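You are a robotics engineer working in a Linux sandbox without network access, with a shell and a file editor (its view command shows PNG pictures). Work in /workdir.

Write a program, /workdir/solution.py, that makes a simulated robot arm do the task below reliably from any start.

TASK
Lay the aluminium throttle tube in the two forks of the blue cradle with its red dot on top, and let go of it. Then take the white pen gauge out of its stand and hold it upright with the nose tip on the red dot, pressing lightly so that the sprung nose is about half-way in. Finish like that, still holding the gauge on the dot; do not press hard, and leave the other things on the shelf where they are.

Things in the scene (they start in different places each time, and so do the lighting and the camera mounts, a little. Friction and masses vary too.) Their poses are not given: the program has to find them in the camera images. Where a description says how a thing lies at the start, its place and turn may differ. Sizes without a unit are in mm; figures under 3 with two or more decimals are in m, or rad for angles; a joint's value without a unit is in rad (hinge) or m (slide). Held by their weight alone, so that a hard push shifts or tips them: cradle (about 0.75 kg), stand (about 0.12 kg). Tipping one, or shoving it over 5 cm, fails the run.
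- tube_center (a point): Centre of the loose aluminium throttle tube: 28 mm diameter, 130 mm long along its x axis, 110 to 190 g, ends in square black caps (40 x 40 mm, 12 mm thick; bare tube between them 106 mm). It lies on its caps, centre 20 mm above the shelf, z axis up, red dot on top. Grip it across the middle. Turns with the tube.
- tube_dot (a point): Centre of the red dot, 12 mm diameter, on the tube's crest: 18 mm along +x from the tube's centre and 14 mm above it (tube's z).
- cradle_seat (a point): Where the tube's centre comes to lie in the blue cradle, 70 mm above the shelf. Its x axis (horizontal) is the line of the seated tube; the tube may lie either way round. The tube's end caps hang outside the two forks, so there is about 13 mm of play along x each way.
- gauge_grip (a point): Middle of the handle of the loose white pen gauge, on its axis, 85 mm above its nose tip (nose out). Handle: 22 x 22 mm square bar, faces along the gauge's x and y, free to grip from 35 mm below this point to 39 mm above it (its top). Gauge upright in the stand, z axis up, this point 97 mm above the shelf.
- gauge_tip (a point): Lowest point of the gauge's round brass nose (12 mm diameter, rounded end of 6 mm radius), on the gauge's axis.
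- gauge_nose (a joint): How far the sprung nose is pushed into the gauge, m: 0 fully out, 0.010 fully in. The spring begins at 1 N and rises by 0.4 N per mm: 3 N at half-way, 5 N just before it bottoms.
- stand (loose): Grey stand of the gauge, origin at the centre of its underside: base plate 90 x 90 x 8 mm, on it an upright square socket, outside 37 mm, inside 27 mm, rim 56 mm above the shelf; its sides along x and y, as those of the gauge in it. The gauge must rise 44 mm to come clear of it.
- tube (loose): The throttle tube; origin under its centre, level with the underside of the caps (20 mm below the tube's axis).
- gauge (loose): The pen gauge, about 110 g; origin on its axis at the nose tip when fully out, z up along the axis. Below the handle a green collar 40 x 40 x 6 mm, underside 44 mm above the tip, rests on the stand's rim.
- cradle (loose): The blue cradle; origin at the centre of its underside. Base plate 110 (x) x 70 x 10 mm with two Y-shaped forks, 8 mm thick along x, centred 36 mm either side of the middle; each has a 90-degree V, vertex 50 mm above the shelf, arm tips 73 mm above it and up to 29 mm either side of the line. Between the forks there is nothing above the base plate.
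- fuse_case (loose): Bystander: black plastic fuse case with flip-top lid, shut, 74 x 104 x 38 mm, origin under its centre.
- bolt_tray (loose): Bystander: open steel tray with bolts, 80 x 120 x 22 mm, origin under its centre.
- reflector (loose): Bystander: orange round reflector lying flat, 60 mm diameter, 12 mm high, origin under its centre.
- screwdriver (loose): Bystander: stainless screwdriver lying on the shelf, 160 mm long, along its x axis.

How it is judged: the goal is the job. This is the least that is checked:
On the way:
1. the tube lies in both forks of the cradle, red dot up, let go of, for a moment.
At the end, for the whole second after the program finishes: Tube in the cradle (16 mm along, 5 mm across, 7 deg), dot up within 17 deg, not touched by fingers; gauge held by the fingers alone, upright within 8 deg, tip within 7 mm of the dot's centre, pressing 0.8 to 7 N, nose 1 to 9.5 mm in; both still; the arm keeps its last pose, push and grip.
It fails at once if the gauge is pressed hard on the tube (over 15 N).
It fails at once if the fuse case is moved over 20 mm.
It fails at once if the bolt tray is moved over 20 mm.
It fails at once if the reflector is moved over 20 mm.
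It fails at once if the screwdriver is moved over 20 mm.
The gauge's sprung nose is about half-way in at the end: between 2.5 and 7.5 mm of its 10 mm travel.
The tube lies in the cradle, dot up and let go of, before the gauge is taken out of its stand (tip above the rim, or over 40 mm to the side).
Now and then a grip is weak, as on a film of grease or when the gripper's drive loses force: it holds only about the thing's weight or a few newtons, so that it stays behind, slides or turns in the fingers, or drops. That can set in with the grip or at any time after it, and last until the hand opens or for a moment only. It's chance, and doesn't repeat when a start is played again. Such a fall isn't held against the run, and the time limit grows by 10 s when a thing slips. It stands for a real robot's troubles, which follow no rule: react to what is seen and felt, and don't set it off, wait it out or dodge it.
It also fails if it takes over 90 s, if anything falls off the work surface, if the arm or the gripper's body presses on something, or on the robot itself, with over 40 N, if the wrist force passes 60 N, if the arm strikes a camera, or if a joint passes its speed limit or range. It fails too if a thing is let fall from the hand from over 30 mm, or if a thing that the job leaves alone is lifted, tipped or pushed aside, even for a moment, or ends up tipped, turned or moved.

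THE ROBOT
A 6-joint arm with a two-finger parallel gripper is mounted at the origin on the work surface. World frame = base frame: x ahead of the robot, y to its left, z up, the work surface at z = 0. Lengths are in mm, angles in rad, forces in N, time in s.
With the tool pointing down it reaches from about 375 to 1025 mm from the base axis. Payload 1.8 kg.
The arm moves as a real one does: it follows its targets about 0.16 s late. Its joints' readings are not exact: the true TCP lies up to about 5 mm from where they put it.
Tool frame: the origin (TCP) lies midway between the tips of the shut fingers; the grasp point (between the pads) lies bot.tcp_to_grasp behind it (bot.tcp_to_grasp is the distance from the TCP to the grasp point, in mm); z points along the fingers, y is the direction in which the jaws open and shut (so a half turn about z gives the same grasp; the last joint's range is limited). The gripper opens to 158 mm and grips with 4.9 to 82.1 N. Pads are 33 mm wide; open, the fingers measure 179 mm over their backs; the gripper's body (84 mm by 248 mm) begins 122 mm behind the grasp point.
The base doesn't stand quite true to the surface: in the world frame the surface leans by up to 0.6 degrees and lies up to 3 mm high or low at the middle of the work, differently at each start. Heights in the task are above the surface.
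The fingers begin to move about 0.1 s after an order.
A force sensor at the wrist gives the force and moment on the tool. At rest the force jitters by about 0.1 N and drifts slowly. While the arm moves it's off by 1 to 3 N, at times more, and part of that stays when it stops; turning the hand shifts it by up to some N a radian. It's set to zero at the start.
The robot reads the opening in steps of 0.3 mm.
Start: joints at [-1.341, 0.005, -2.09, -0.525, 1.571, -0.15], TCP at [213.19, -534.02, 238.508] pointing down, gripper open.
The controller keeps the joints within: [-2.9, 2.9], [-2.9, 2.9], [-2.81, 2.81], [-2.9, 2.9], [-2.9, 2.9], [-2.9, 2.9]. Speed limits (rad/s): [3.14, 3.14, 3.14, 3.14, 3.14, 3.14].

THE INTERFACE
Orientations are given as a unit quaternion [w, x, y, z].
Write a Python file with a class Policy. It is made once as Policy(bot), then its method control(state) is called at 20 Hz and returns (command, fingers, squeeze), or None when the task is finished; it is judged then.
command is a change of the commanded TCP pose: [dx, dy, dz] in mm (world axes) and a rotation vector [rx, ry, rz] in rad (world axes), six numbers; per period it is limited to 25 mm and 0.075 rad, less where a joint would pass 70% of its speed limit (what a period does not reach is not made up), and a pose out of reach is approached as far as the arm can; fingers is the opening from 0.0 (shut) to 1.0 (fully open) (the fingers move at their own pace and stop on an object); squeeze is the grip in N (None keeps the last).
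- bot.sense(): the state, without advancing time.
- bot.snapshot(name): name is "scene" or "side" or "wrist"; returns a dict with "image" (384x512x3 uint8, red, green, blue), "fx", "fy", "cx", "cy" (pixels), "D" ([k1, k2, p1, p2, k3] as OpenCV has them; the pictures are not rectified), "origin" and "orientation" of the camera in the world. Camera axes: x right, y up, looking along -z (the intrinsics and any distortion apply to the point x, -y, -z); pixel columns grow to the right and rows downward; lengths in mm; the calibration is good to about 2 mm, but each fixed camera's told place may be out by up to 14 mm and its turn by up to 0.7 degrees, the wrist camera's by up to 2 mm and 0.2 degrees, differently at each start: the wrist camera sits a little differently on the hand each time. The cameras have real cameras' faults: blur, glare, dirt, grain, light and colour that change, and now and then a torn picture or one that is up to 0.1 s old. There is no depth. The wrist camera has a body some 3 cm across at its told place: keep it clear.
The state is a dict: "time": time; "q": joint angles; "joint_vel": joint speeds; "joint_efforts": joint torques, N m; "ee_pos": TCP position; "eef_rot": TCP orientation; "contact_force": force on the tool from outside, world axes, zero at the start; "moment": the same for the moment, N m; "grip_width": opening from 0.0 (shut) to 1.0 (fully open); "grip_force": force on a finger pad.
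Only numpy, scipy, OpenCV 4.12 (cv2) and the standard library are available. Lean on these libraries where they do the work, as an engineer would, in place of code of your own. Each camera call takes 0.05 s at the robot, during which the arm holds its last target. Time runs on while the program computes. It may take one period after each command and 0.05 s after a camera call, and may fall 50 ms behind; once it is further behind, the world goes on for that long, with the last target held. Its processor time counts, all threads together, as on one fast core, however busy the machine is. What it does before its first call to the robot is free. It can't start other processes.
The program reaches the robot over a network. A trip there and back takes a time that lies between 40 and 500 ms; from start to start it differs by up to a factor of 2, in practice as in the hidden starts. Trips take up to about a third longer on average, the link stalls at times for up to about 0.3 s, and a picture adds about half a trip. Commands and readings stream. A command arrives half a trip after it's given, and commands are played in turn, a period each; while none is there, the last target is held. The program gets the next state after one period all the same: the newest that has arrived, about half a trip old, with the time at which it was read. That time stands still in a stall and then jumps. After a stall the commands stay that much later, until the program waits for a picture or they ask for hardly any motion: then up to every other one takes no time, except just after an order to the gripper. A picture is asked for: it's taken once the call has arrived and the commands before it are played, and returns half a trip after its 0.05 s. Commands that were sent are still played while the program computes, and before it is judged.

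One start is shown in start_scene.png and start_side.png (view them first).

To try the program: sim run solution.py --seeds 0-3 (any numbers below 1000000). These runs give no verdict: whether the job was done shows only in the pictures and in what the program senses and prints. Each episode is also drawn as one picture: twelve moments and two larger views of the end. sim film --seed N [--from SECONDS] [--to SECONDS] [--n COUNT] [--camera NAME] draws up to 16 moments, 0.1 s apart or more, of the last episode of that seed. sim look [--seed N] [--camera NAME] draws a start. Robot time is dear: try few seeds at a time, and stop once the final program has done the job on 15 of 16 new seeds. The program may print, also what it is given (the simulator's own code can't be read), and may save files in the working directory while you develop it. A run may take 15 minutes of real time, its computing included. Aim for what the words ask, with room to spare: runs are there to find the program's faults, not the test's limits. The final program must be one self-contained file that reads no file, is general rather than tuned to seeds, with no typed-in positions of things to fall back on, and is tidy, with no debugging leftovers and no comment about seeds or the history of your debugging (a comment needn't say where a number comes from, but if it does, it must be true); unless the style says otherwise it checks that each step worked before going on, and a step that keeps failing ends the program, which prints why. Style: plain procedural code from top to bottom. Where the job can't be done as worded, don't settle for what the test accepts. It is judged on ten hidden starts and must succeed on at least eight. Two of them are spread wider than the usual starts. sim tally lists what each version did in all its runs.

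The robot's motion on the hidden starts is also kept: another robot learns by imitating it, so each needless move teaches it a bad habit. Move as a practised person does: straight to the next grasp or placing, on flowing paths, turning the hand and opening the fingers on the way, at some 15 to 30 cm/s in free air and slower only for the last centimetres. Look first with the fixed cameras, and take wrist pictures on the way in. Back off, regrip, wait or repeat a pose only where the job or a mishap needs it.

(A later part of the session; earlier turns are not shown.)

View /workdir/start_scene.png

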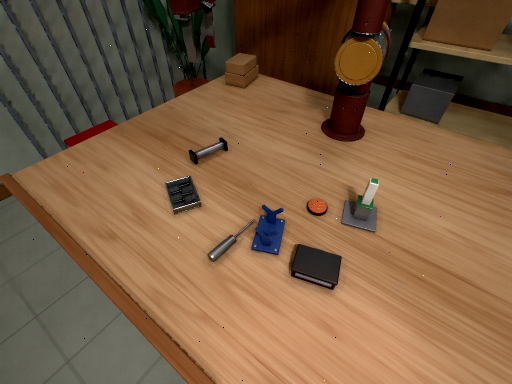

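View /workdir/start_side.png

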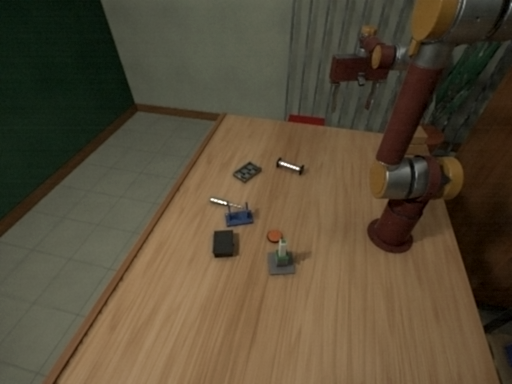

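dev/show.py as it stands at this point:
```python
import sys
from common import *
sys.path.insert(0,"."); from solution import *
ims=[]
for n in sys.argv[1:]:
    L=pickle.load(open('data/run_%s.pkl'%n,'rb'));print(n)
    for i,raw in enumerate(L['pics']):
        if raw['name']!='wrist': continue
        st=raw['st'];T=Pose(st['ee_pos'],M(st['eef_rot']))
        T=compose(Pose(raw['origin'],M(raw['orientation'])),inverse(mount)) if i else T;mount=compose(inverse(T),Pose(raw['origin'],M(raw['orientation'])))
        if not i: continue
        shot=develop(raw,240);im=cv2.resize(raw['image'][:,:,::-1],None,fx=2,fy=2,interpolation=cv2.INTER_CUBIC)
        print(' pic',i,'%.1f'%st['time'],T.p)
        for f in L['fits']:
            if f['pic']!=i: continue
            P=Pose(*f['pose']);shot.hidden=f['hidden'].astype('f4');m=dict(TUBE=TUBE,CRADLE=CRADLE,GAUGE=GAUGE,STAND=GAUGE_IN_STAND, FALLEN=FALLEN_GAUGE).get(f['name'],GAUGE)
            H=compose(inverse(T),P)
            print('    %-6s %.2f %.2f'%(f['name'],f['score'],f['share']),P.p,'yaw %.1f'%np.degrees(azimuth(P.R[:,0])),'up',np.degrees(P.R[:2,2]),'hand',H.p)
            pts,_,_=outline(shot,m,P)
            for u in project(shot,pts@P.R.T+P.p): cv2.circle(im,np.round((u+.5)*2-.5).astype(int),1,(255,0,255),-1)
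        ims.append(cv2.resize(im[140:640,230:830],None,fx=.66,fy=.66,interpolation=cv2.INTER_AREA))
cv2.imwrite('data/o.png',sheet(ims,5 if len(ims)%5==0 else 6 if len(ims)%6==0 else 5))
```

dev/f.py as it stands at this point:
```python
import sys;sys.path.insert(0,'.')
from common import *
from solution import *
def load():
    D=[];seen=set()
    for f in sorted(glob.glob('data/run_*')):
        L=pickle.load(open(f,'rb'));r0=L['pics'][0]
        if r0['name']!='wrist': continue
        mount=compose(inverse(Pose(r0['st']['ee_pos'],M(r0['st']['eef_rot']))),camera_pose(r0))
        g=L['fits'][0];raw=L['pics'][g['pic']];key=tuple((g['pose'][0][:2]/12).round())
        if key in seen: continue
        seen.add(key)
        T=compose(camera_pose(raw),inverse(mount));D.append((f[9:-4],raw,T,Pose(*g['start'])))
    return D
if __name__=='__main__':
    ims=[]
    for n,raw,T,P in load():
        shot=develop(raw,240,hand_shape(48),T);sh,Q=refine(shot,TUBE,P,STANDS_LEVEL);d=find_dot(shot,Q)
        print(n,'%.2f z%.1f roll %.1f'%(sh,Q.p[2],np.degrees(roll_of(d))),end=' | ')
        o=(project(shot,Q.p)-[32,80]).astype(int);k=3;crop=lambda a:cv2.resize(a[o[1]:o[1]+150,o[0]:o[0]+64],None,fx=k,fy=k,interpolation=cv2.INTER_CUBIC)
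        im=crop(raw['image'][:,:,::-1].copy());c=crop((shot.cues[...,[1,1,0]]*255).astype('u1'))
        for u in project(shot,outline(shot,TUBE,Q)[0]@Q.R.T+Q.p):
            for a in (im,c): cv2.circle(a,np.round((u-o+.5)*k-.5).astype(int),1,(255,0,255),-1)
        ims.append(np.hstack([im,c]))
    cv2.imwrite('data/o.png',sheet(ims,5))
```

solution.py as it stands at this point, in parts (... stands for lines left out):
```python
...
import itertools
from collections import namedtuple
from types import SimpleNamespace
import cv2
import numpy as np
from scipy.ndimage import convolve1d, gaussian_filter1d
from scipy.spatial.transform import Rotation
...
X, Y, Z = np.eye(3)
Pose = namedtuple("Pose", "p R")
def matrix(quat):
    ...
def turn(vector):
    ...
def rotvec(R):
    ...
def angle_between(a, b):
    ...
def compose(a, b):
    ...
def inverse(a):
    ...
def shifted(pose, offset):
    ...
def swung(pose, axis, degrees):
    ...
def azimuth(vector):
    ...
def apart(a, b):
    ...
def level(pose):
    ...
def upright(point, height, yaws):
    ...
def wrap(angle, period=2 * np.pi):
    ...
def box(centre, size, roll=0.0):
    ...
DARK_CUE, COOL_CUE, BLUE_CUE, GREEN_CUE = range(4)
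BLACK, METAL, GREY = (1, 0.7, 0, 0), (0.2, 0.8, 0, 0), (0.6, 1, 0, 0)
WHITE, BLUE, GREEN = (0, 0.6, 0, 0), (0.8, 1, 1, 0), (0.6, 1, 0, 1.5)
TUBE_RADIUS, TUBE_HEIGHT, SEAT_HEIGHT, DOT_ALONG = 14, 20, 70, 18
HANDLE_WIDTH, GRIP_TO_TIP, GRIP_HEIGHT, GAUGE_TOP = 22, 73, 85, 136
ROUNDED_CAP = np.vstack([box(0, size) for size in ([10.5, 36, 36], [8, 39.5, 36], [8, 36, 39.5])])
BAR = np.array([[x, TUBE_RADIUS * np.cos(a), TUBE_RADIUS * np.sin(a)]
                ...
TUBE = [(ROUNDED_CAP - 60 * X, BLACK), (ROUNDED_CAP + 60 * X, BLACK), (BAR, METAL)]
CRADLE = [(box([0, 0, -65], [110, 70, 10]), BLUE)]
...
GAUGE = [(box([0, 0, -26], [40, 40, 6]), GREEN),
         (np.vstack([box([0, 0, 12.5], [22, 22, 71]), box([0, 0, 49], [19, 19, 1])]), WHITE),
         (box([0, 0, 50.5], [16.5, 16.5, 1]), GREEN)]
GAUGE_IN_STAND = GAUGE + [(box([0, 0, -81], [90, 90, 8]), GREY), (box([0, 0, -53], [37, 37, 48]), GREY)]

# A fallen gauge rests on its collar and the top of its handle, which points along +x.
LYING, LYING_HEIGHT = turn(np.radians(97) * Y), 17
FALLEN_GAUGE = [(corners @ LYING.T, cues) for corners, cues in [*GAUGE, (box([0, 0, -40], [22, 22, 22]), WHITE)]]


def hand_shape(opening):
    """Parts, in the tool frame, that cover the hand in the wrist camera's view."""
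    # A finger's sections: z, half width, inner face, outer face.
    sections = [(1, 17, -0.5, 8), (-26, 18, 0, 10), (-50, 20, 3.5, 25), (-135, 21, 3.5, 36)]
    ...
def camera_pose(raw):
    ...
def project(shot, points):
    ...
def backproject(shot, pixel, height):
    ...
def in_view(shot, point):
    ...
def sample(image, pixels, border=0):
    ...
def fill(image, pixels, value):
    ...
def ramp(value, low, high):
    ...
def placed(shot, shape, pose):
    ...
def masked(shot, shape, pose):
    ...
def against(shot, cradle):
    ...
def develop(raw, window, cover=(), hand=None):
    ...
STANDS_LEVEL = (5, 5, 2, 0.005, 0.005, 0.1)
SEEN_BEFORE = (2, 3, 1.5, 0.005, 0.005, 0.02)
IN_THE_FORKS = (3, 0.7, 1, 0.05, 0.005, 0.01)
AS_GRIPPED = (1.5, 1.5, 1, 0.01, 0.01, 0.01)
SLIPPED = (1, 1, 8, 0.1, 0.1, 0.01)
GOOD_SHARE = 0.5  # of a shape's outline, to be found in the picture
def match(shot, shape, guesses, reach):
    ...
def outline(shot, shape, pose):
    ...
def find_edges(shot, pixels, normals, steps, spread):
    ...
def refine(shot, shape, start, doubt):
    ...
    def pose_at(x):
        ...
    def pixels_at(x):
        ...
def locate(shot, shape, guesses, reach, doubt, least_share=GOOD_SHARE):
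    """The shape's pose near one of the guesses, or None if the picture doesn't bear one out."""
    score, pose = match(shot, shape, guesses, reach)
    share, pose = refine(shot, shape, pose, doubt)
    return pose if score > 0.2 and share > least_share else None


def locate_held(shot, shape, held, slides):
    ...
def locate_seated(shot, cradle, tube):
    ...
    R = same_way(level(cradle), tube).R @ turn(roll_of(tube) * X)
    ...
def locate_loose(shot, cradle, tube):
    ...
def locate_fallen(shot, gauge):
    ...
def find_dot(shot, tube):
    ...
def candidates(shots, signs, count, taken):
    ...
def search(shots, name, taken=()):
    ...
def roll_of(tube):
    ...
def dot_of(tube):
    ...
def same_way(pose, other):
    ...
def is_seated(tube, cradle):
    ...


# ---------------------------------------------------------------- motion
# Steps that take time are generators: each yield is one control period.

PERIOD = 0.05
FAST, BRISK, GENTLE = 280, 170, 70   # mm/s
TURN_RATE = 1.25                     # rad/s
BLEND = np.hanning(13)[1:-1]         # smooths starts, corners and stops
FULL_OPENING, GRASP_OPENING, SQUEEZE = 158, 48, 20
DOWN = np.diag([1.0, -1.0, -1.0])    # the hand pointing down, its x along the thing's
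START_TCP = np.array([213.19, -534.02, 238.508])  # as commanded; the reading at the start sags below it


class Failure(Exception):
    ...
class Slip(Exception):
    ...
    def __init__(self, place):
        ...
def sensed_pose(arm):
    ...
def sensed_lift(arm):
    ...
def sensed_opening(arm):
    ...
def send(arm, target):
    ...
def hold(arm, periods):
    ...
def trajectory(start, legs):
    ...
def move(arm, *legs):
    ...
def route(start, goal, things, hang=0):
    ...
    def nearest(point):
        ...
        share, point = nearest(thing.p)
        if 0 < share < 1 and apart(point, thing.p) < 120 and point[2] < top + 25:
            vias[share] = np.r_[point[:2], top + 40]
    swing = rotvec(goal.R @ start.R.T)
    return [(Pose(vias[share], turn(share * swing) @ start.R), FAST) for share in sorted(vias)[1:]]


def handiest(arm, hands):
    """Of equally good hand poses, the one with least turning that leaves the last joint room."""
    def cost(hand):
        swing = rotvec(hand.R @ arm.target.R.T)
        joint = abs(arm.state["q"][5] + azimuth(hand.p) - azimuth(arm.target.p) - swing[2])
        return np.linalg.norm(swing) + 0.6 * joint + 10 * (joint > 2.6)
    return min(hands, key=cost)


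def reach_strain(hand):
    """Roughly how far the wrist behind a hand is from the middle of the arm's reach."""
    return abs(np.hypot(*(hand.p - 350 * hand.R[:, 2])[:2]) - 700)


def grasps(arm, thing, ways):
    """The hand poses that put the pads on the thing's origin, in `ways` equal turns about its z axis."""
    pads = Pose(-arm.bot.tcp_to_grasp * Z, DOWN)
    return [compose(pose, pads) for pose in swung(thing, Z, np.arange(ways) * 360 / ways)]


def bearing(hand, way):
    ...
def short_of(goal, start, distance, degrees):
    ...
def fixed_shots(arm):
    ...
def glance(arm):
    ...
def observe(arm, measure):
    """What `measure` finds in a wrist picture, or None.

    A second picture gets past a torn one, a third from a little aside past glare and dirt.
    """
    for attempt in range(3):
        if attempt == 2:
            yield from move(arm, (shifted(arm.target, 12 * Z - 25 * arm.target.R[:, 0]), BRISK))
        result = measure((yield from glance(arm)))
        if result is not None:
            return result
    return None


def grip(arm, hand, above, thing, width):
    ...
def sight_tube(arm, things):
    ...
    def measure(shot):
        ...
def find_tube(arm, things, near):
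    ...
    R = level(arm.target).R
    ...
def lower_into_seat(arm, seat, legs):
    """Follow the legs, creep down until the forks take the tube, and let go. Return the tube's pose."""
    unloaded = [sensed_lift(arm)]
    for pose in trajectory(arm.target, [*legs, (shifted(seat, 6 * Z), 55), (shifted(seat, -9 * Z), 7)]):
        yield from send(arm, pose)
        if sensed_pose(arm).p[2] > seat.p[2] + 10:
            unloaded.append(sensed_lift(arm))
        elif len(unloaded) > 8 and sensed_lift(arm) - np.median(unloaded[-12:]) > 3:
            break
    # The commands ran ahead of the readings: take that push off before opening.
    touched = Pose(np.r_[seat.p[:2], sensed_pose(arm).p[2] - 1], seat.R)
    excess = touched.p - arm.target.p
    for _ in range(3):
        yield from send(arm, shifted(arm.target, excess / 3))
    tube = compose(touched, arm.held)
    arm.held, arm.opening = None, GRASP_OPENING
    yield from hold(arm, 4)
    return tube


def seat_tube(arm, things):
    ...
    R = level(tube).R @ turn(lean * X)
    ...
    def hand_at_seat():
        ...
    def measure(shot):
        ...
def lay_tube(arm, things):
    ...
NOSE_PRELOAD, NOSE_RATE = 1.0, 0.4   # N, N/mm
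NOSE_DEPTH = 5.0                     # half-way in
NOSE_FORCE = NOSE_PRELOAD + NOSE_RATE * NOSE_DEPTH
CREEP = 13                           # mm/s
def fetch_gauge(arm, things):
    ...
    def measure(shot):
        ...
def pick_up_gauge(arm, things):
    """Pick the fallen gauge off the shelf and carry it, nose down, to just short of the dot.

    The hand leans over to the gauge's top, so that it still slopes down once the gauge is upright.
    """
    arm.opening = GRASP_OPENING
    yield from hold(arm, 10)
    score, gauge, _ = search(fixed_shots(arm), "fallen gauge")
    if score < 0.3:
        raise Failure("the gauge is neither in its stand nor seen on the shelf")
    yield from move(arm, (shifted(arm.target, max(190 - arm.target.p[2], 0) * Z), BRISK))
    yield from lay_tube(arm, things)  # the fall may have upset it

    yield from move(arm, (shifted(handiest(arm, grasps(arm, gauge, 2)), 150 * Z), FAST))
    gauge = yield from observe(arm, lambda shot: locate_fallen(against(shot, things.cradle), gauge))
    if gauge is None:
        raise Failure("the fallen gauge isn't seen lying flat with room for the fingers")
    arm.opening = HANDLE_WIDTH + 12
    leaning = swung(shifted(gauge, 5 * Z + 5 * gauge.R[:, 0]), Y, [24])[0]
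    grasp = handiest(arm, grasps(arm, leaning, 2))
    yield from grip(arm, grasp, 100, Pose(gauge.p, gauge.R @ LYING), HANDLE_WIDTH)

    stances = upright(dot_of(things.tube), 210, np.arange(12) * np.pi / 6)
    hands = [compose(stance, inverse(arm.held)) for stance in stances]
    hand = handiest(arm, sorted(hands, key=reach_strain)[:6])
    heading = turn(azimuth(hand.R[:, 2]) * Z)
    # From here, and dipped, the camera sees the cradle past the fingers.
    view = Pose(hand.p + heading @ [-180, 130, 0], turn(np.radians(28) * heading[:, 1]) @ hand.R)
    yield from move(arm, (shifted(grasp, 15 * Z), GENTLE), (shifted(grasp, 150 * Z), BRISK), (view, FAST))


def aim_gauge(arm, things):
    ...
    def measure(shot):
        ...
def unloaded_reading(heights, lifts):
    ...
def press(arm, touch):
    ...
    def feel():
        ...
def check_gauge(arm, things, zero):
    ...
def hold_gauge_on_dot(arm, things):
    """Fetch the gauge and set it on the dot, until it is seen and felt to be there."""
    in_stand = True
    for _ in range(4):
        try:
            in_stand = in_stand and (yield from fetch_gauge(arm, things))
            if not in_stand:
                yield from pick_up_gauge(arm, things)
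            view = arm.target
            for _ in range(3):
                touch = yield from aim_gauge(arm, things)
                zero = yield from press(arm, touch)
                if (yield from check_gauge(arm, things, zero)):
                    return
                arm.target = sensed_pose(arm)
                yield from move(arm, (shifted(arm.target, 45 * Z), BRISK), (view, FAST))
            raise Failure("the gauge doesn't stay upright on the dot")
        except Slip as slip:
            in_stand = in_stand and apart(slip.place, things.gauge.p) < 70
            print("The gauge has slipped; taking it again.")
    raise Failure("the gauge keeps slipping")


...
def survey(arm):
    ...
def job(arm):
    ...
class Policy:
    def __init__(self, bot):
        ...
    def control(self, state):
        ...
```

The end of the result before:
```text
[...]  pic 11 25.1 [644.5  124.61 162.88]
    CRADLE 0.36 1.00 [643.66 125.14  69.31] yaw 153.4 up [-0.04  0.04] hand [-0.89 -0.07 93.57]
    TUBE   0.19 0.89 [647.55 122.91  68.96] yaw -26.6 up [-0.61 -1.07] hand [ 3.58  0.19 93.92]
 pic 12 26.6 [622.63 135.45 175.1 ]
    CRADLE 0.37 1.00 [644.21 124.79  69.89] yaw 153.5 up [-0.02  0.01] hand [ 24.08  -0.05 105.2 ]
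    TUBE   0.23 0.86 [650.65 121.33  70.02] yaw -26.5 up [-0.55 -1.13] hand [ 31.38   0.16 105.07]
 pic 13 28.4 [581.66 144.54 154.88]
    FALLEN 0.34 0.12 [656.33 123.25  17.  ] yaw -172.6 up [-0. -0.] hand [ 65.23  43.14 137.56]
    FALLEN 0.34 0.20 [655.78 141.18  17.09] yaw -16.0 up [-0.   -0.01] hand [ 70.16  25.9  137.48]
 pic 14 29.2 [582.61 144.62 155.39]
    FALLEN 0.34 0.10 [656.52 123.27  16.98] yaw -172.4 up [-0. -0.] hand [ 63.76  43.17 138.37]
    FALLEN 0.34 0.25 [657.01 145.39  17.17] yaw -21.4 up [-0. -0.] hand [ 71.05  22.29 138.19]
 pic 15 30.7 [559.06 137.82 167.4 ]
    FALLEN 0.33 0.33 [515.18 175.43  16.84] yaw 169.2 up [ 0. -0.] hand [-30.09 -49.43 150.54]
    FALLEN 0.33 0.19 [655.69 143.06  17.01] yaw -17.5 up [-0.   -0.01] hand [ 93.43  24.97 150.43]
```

```bash
cd /workdir; python3 dev/show.py 24758 | head -14; cd dev; python3 - <<'E'
from f import *
import os
fs=sorted(glob.glob('data/run_*'),key=os.path.getmtime)[-36:]
E=[];E0=[]
for f in fs:
    L=pickle.load(open(f,'rb'))
    print(f[9:-4],' '.join('%s%.2f/%.2f'%(g['name'][0],g['score'],g['share']) for g in L['fits'] if g['name'] in('TUBE','CRADLE') and 64<g['pose'][0][2]<76))
    for s in L['st'][::10]:
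        h=Pose(np.array(s['ee_pos']),matrix(s['eef_rot']));z=h.R[:,2]
        w=h.p-350*z;a=azimuth(h.R.T@np.cross(np.cross(Z,w),z))
        E.append((np.degrees(np.arccos(-z[2])),wrap(s['q'][5]+a),wrap(s['q'][5]-a)))
E=np.array(E)
for lo,hi in((0,5),(5,50),(50,90)):
    m=(E[:,0]>=lo)&(E[:,0]<hi);print(lo,np.percentile(E[m,1],[0,50,100]),np.percentile(E[m,2],[0,50,100]))
E
```

View /workdir/data/o.png

```text
24758
 pic 3 4.0 [ 508.56 -343.32  113.12]
    TUBE   0.78 0.73 [ 512.92 -351.41   21.34] yaw 3.7 up [ 0.02 -0.01] hand [ 4.55  8.19 91.77]
 pic 4 9.1 [603.91  49.51  98.27]
    TUBE   0.67 0.92 [603.48  49.85 112.3 ] yaw -18.1 up [ 0.44 -0.15] hand [ -0.53  -0.2  -14.03]
    TUBE   0.67 0.76 [602.6   50.17 114.59] yaw -18.1 up [-3.05 -0.33] hand [ -1.45  -0.23 -16.32]
    CRADLE 0.71 1.00 [642.3  124.89  69.89] yaw 153.4 up [-0.12  0.  ] hand [ 13.06 -83.57  28.41]
 pic 5 13.3 [640.51 125.57 161.05]
    CRADLE 0.37 0.83 [637.84 128.16  69.93] yaw 153.4 up [-0.01 -0.01] hand [-3.39 -1.24 91.12]
    TUBE   0.33 0.81 [643.63 124.93  69.76] yaw -26.6 up [-0.08 -0.07] hand [ 3.22 -0.95 91.28]
 pic 6 15.4 [467.78 302.64 173.48]
    STAND  0.83 0.99 [467.82 288.96  84.6 ] yaw 7.2 up [-0.1   0.16] hand [ 0.17 13.77 88.86]
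    GAUGE  0.83 0.98 [467.83 289.    84.52] yaw 7.3 up [-0.16  0.15] hand [ 0.18 13.74 88.95]
 pic 7 20.1 [607.33 163.05 197.7 ]
14527 C0.81/0.95 C0.38/0.90 T0.56/0.80 C0.48/0.97 T0.64/0.84
21387 C0.88/0.99 C0.42/1.00 T0.64/0.92
21386 C0.68/0.74 C0.44/1.00 T0.53/0.88
23117 C0.86/0.96 C0.45/1.00 T0.69/0.86 C0.49/1.00 T0.55/0.90
23118 C0.66/0.99 C0.40/0.82 T0.52/0.88 C0.57/1.00 T0.68/0.75
25470 C0.76/0.98 C0.40/0.98 T0.48/0.85 C0.43/1.00 T0.33/0.89
25468 C0.75/0.98 C0.39/1.00 T0.57/0.93 C0.59/1.00 T0.72/0.86
25466 C0.81/0.98 C0.40/0.89 T0.53/0.89 C0.53/0.95 T0.49/0.82
25467 C0.79/0.96 C0.44/1.00 T0.52/0.88 C0.36/0.95 T0.53/0.51 C0.37/0.95 T0.53/0.53 C0.48/0.95 T0.55/0.87
27008 
27005 C0.71/0.95 C0.42/0.97 T0.55/0.88 C0.53/0.98 T0.51/0.64
31297 
31294 C0.82/0.98 C0.41/1.00 T0.58/0.97 C0.55/1.00 T0.71/0.97
31299 C0.77/0.99 C0.40/0.99 T0.42/0.87 C0.47/1.00 T0.52/0.87
31298 C0.77/1.00 C0.41/0.83 T0.52/0.93 C0.49/0.97 T0.60/0.89
1158 C0.80/1.00 C0.42/0.89 T0.64/0.97 C0.52/0.99 T0.69/0.83
1418 C0.90/0.95 C0.43/0.89 T0.63/0.90 C0.53/1.00 T0.69/0.90
1820 C0.86/0.99 C0.43/0.84 T0.57/0.91 C0.49/1.00 T0.39/0.92
1269 C0.67/1.00 C0.43/1.00 T0.68/0.98 C0.55/0.98 T0.74/0.96
8013 C0.84/1.00 C0.43/0.85 T0.60/0.87 C0.45/0.97 T0.60/0.99 C0.00/0.00 C0.00/0.00 C0.00/0.00
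8012 C0.77/0.99 C0.42/0.84 T0.57/0.92 C0.43/1.00 T0.57/0.95 C0.05/0.00 C0.05/0.00 C0.08/0.00
10183 C0.77/0.99 C0.40/0.84 T0.53/0.91 C0.44/1.00 T0.56/0.96 C0.22/0.00 C0.18/0.00 C0.34/0.00
11254 C0.88/0.98 C0.48/0.99 T0.66/0.91 C0.52/1.00 T0.54/0.92
11255 C0.85/0.98 C0.68/0.95 C0.42/0.84 T0.61/0.93 C0.44/1.00 T0.43/0.89
13721 C0.89/0.99 C0.48/1.00 T0.66/0.90 C0.50/1.00 T0.67/0.94
13720 C0.77/1.00 C0.41/0.84 T0.52/0.94 C0.44/1.00 T0.57/0.97 C0.16/0.96 C0.13/0.00 C0.23/0.93 T0.36/0.52
13719 C0.84/0.99 C0.44/1.00 T0.55/0.97 C0.46/0.98 T0.57/0.94 C0.10/0.00 C0.07/0.00 C0.17/0.00
17333 C0.89/0.99 C0.49/0.98 T0.73/0.87 C0.51/1.00 T0.50/0.88 C0.34/0.00 C0.31/0.00
17334 C0.83/1.00 C0.44/1.00 T0.53/0.98 C0.46/0.96 T0.54/0.94 C0.57/1.00 T0.56/0.64
17337 C0.64/1.00 C0.38/0.81 T0.33/0.93 C0.40/1.00 T0.33/0.88 C0.41/0.00 C0.33/0.00 C0.46/0.77 T0.55/0.71
20825 C0.77/0.99 C0.44/0.86 T0.59/0.88 C0.45/1.00 T0.60/0.86
20823 C0.63/1.00 C0.37/0.82 T0.33/0.83 C0.40/1.00 T0.35/0.88 C0.69/0.97 T0.41/0.73 C0.68/0.97 T0.42/0.86 C0.68/0.98 T0.42/0.83
24758 C0.71/1.00 C0.37/0.83 T0.33/0.81 C0.36/1.00 T0.18/0.79 C0.36/1.00 T0.19/0.89 C0.37/1.00 T0.23/0.86
24755 C0.89/0.97 C0.48/1.00 T0.73/0.86 C0.51/1.00 T0.62/0.94 C0.72/1.00 T0.46/0.71
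24754 C0.78/0.99 C0.45/0.87 T0.58/0.94 C0.45/1.00 T0.59/0.84 C0.73/0.90 T0.59/0.89
24756 C0.63/1.00 C0.38/0.82 T0.33/0.93 C0.39/0.99 T0.34/0.88 C0.70/0.98 T0.41/0.76 C0.69/1.00 T0.42/0.87 C0.69/0.98 T0.42/0.90
0 [2.92 2.98 3.02] [-3.14  1.05  3.14]
5 [2.87 3.01 3.07] [-2.93  0.09  2.62]
50 [2.49 3.09 3.11] [-2.94 -2.52  1.55]
```

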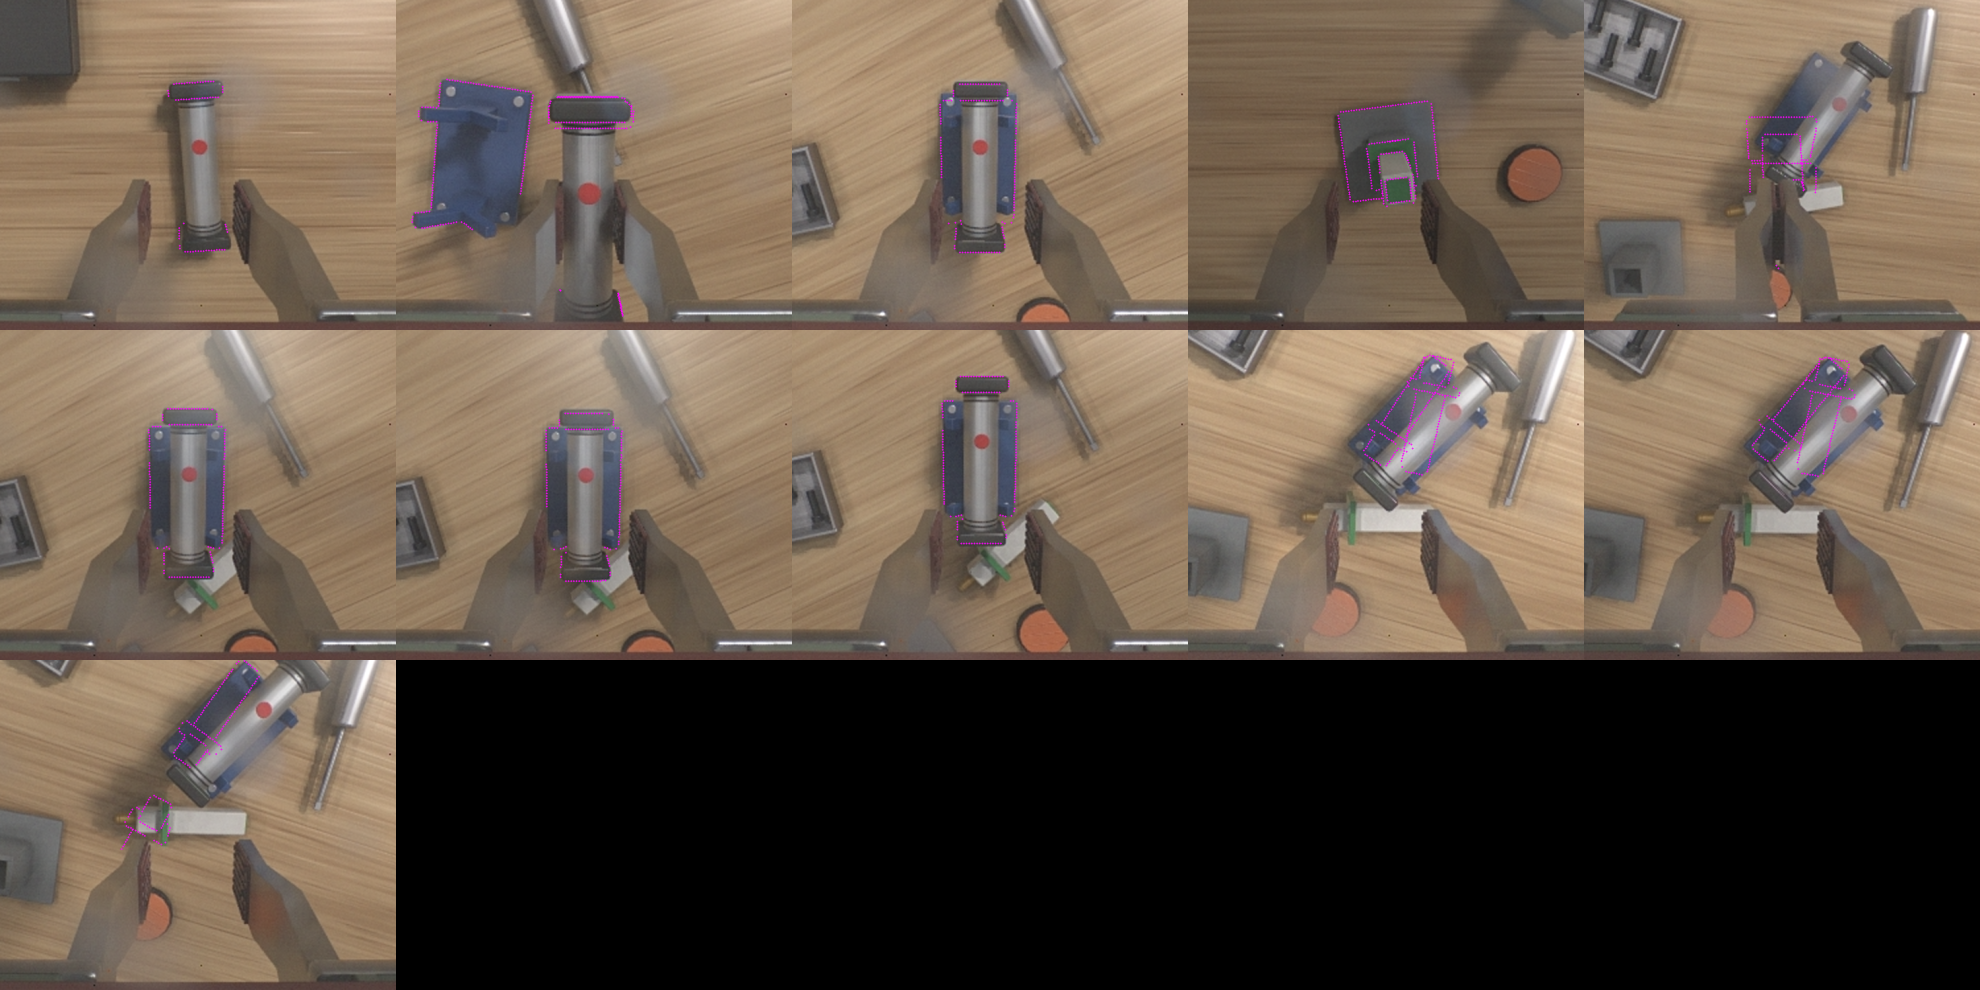

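```bash
cd /workdir && python3 - <<'E'
s=open('solution.py').read()
def rep(a,b):
    global s
    assert s.count(a)==1,a
    s=s.replace(a,b)
rep("    return pose if score > 0.2 and share > least_share else None","    return pose if share > (least_share if score > 0.2 else 0.7) else None")
rep('''def handiest(arm, hands):''','''def wrist_of(hand):
    """Roughly where the arm's wrist is."""
    return hand.p - 350 * hand.R[:, 2]


def twist(hand):
    """The last joint's angle at a hand pose, but for a constant and whole turns."""
    return -azimuth(hand.R.T @ np.cross(np.cross(Z, wrist_of(hand)), hand.R[:, 2]))


def handiest(arm, hands):''')
rep('''        joint = abs(arm.state["q"][5] + azimuth(hand.p) - azimuth(arm.target.p) - swing[2])
''','''        rough = azimuth(hand.p) - azimuth(arm.target.p) - swing[2]
        joint = abs(arm.state["q"][5] + rough + wrap(twist(hand) - twist(arm.target) - rough))
''')
rep('''def reach_strain(hand):
    """Roughly how far the wrist behind a hand is from the middle of the arm's reach."""
    return abs(np.hypot(*(hand.p - 350 * hand.R[:, 2])[:2]) - 700)


''','')
rep('''    hand = handiest(arm, sorted(hands, key=reach_strain)[:6])
''','''    hands.sort(key=lambda hand: abs(np.hypot(*wrist_of(hand)[:2]) - MID_REACH))
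    hand = handiest(arm, hands[:6])
''')
rep("TURN_RATE = 1.25 ","MID_REACH = 700                      # from the base axis\nTURN_RATE = 1.25 ")
rep('''            for _ in range(3):
                touch = yield from aim_gauge(arm, things)
''','''            for attempt in range(3):
                if attempt:
                    arm.target = sensed_pose(arm)
                    yield from move(arm, (shifted(arm.target, 45 * Z), BRISK), (view, FAST))
                touch = yield from aim_gauge(arm, things)
''')
rep('''                    return
                arm.target = sensed_pose(arm)
                yield from move(arm, (shifted(arm.target, 45 * Z), BRISK), (view, FAST))
''','''                    return
''')
open('solution.py','w').write(s)
E
awk 'length>110{print FNR": "length}' solution.py; sed -n '/^# -* the gauge/,$p' solution.py
```

```text
113: 113
# ---------------------------------------------------------------- the gauge

NOSE_PRELOAD, NOSE_RATE = 1.0, 0.4   # N, N/mm
NOSE_DEPTH = 5.0                     # half-way in
NOSE_FORCE = NOSE_PRELOAD + NOSE_RATE * NOSE_DEPTH
CREEP = 13                           # mm/s


def fetch_gauge(arm, things):
    """Take the gauge out of its stand and carry it to just short of the dot. Return whether it was there."""
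    arm.opening = GRASP_OPENING
    way = dot_of(things.tube) - things.gauge.p
    facing = [hand for hand in grasps(arm, things.gauge, 4) if abs(bearing(hand, way)) < np.radians(100)]
    yield from move(arm, (shifted(handiest(arm, facing), 100 * Z), FAST))
    guesses = swung(things.gauge, Z, range(-42, 46, 8))

    def measure(shot):
        gauge = locate(shot, GAUGE_IN_STAND, guesses, 55, STANDS_LEVEL)
        return gauge if gauge and refine(shot, GAUGE, gauge, SEEN_BEFORE)[0] > 0.35 else None  # or it's empty

    gauge = yield from observe(arm, measure)
    if gauge is None:
        return False
    things.gauge = level(gauge)
    grasp = handiest(arm, grasps(arm, things.gauge, 4))
    yield from grip(arm, grasp, 85, things.gauge, HANDLE_WIDTH)

    # Lifted this far, even a gauge that has slid to the fingertips is clear of the stand.
    lifted = shifted(grasp, 125 * Z)
    over_dot = Pose(np.r_[dot_of(things.tube)[:2], lifted.p[2]], lifted.R)
    yield from move(arm, (shifted(grasp, 15 * Z), GENTLE), (lifted, BRISK),
                    (short_of(over_dot, lifted, 70, (0, 80)), FAST))
    return True


def pick_up_gauge(arm, things):
    """Pick the fallen gauge off the shelf and carry it, nose down, to just short of the dot.

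    The hand leans over to the gauge's top, so that it still slopes down once the gauge is upright.
    """
    arm.opening = GRASP_OPENING
    yield from hold(arm, 10)
    score, gauge, _ = search(fixed_shots(arm), "fallen gauge")
    if score < 0.3:
        raise Failure("the gauge is neither in its stand nor seen on the shelf")
    yield from move(arm, (shifted(arm.target, max(190 - arm.target.p[2], 0) * Z), BRISK))
    yield from lay_tube(arm, things)  # the fall may have upset it

    yield from move(arm, (shifted(handiest(arm, grasps(arm, gauge, 2)), 150 * Z), FAST))
    gauge = yield from observe(arm, lambda shot: locate_fallen(against(shot, things.cradle), gauge))
    if gauge is None:
        raise Failure("the fallen gauge isn't seen lying flat with room for the fingers")
    arm.opening = HANDLE_WIDTH + 12
    leaning = swung(shifted(gauge, 5 * Z + 5 * gauge.R[:, 0]), Y, [24])[0]
    grasp = handiest(arm, grasps(arm, leaning, 2))
    yield from grip(arm, grasp, 100, Pose(gauge.p, gauge.R @ LYING), HANDLE_WIDTH)

    stances = upright(dot_of(things.tube), 210, np.arange(12) * np.pi / 6)
    hands = [compose(stance, inverse(arm.held)) for stance in stances]
    hands.sort(key=lambda hand: abs(np.hypot(*wrist_of(hand)[:2]) - MID_REACH))
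    hand = handiest(arm, hands[:6])
    heading = turn(azimuth(hand.R[:, 2]) * Z)
    # From here, and dipped, the camera sees the cradle past the fingers.
    view = Pose(hand.p + heading @ [-180, 130, 0], turn(np.radians(28) * heading[:, 1]) @ hand.R)
    yield from move(arm, (shifted(grasp, 15 * Z), GENTLE), (shifted(grasp, 150 * Z), BRISK), (view, FAST))


def aim_gauge(arm, things):
    """Measure the dot and the held gauge in one picture; return the hand's pose at first touch."""
    def measure(shot):
        gauge = locate_held(shot, GAUGE, arm.held, range(-12, 55, 6))
        if gauge is None:
            return None
        shot = masked(shot, GAUGE, gauge)
        tube = locate_seated(shot, things.cradle, things.tube)
        tube = tube and find_dot(shot, tube)
        return tube and (tube, gauge, compose(inverse(shot.hand), gauge))

    seen = yield from observe(arm, measure)
    if seen is None:
        raise Failure("the wrist camera doesn't show the seated tube's dot and the gauge in the hand")
    things.tube, gauge, arm.held = seen
    righted = Rotation.align_vectors(Z, gauge.R[:, 2])[0].as_matrix() @ gauge.R
    return compose(Pose(dot_of(things.tube) + GRIP_TO_TIP * Z, righted), inverse(arm.held))


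def unloaded_reading(heights, lifts):
    """The force sensor's reading without contact, from the spring's law fitted to a descent.

    The heights are above the expected touch. Only the rest at the start and the slow part count.
    """
    heights, lifts = np.array(heights), np.array(lifts)
    calm = (np.arange(len(heights)) < 5) | (heights < 18)
    depths = np.arange(-30, 25, 0.25)[:, None] - heights[calm]
    unloaded = lifts[calm] - np.where(depths > 0, NOSE_PRELOAD + NOSE_RATE * depths, 0)
    return unloaded[unloaded.var(1).argmin()].mean()


def press(arm, touch):
    """Come down on the dot until the force is that of the half-sunk nose. Return the unloaded reading."""
    heights, lifts, zero, loaded = [], [], 0.0, False

    def feel():
        """Note the readings. The zero is final once the nose is well in: a weak grip may then slide."""
        nonlocal zero, loaded
        heights.append(sensed_pose(arm).p[2] - touch.p[2])
        lifts.append(sensed_lift(arm))
        if not loaded:
            zero = unloaded_reading(heights, lifts)
            loaded = heights[-1] < 15 and np.mean(lifts[-5:]) - zero > 2

    goal = -NOSE_DEPTH
    legs = [(shifted(touch, above * Z), speed) for above, speed in ((35, FAST), (12, GENTLE), (goal, CREEP))]
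    for pose in trajectory(arm.target, legs):
        yield from send(arm, pose)
        feel()
        if pose.p[2] < touch.p[2] + 2 or (heights[-1] < 15 and np.mean(lifts[-2:]) - zero > 2):
            break

    # Height and force are read together, so the spring's law gives the goal however late they arrive.
    idle = 0
    for _ in range(240):
        feel()
        push, height = np.mean(lifts[-4:]) - zero, np.mean(heights[-4:])
        if idle > 30:
            arm.target, idle = sensed_pose(arm), 0  # not arriving: the controller has cut commands short
        command = arm.target.p[2] - touch.p[2]
        still = np.ptp(heights[-7:]) < 0.3 and abs(command - height) < 1.5 and abs(goal - command) < 0.05
        if still and abs(push - NOSE_FORCE) < 0.3:
            return zero
        if push > 1.4:
            estimate = height + (push - NOSE_FORCE) / NOSE_RATE
            if still:
                goal += estimate - height
            elif abs(estimate - goal) > 1.2:
                goal = estimate
        else:
            goal = min(goal, height - NOSE_DEPTH + 1.5)
        if goal < -30:
            break
        step = np.clip(goal - command, -CREEP * PERIOD, CREEP * PERIOD)
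        idle = idle + 1 if abs(step) < 0.01 else 0
        yield from send(arm, shifted(arm.target, step * Z))
    raise Failure("the gauge's nose doesn't take up a steady light force")


def check_gauge(arm, things, zero):
    """Whether the gauge is seen upright on the dot and still presses as it should."""
    for _ in range(2):
        gauge = locate_held((yield from glance(arm)), GAUGE, arm.held, range(-18, 19, 6))
        if gauge:
            break
    else:
        return False
    lifts = []
    for _ in range(4):
        yield from hold(arm, 1)
        lifts.append(sensed_lift(arm))
    push = np.mean(lifts) - zero
    miss = apart(gauge.p - GRIP_TO_TIP * gauge.R[:, 2], dot_of(things.tube))
    tilt = np.degrees(np.arccos(min(gauge.R[2, 2], 1)))
    print(f"Gauge {miss:.1f} mm from the dot, {tilt:.1f} deg from upright, pressing {push:.1f} N; "
          f"dot {abs(np.degrees(roll_of(things.tube))):.0f} deg from the top.")
    return miss < 4 and tilt < 5 and abs(push - NOSE_FORCE) < 0.7


def hold_gauge_on_dot(arm, things):
    """Fetch the gauge and set it on the dot, until it is seen and felt to be there."""
    in_stand = True
    for _ in range(4):
        try:
            in_stand = in_stand and (yield from fetch_gauge(arm, things))
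            if not in_stand:
                yield from pick_up_gauge(arm, things)
            view = arm.target
            for attempt in range(3):
                if attempt:
                    arm.target = sensed_pose(arm)
                    yield from move(arm, (shifted(arm.target, 45 * Z), BRISK), (view, FAST))
                touch = yield from aim_gauge(arm, things)
                zero = yield from press(arm, touch)
                if (yield from check_gauge(arm, things, zero)):
                    return
            raise Failure("the gauge doesn't stay upright on the dot")
        except Slip as slip:
            in_stand = in_stand and apart(slip.place, things.gauge.p) < 70
            print("The gauge has slipped; taking it again.")
    raise Failure("the gauge keeps slipping")


# ---------------------------------------------------------------- the job

def survey(arm):
    """Rough poses of the cradle, the gauge and the tube. Poor pictures are taken again."""
    for least_score in (0.55, 0.5, 0.42):
        shots, found = fixed_shots(arm), {}
        for name in ("cradle", "gauge", "tube"):
            score, pose, shots = search(shots, name, [other.p for other in found.values()])
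            if score < least_score:
                break
            found[name] = pose
        else:
            return SimpleNamespace(**found, handled=False, ruled_out=[])
    raise Failure(f"the fixed cameras don't show the {name}")


def job(arm):
    # With the camera's place on the hand known, a wrist picture tells the hand's pose at its instant.
    camera = camera_pose(arm.bot.snapshot("wrist"))
    arm.state = arm.bot.sense()
    arm.mount = compose(inverse(sensed_pose(arm)), camera)
    arm.target = Pose(START_TCP, level(sensed_pose(arm)).R @ DOWN)

    things = survey(arm)
    yield from lay_tube(arm, things)
    yield from hold_gauge_on_dot(arm, things)
    if abs(roll_of(things.tube)) > np.radians(17):
        raise Failure("the tube has turned, and its dot is no longer on top")
    print("Done.")


class Policy:
    def __init__(self, bot):
        self.arm = SimpleNamespace(bot=bot, state=None, opening=GRASP_OPENING, held=None)
        self.steps = job(self.arm)

    def control(self, state):
        self.arm.state = state
        try:
            return next(self.steps, None)
        except Failure as failure:
            print(f"Stopped: {failure}.")
            return None
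```

```bash
cd /workdir && python3 - <<'E'
s=open('solution.py').read()
a='''FALLEN_GAUGE = [(corners @ LYING.T, cues) for corners, cues in [*GAUGE, (box([0, 0, -40], [22, 22, 22]), WHITE)]]'''
assert a in s
s=s.replace(a,'''FALLEN_GAUGE = [(corners @ LYING.T, cues) for corners, cues in GAUGE + [(box(-40 * Z, 22), WHITE)]]''')
a='''        return gauge if gauge and refine(shot, GAUGE, gauge, SEEN_BEFORE)[0] > 0.35 else None  # or it's empty
'''
assert a in s
s=s.replace(a,'''        # An empty stand fits nearly well enough, so the gauge must fit by itself too.
        return gauge if gauge and refine(shot, GAUGE, gauge, SEEN_BEFORE)[0] > 0.35 else None
''')
open('solution.py','w').write(s)
E
sim run solution.py --seeds 100-103
```

```text
seed 100: ran (27.21 s, 1.05 s of it while the program computed)
  peaks (forces smoothed over 0.04 s; joint_speed as a share of its limit): {'wrist_N': 16.18, 'joint_speed': 0.5}
  printed:
    Gauge 1.2 mm from the dot, 0.5 deg from upright, pressing 3.2 N; dot 1 deg from the top.
    Done.
seed 101: ran (28.32 s, 1.38 s of it while the program computed)
  peaks (forces smoothed over 0.04 s; joint_speed as a share of its limit): {'wrist_N': 16.91, 'joint_speed': 0.35}
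  printed:
    Gauge 1.9 mm from the dot, 0.5 deg from upright, pressing 3.0 N; dot 0 deg from the top.
    Done.
seed 102: ran (32.29 s, 1.29 s of it while the program computed)
  peaks (forces smoothed over 0.04 s; joint_speed as a share of its limit): {'wrist_N': 19.59, 'joint_speed': 0.36}
  printed:
    Gauge 0.1 mm from the dot, 0.2 deg from upright, pressing 2.9 N; dot 9 deg from the top.
    Done.
seed 103: ran (33.12 s, 1.62 s of it while the program computed)
  peaks (forces smoothed over 0.04 s; joint_speed as a share of its limit): {'wrist_N': 26.27, 'joint_speed': 0.31}
  printed:
    The tube has slipped; taking it again.
    Gauge 0.5 mm from the dot, 0.2 deg from upright, pressing 3.1 N; dot 1 deg from the top.
    Done.
seed 100 drawn, picture: /workdir/pics/film_74_100.png
seed 101 drawn, picture: /workdir/pics/film_74_101.png
seed 102 drawn, picture: /workdir/pics/film_74_102.png
seed 103 drawn, picture: /workdir/pics/film_74_103.png
4 run
```

View /workdir/pics/film_74_102.png

View /workdir/pics/film_74_103.png

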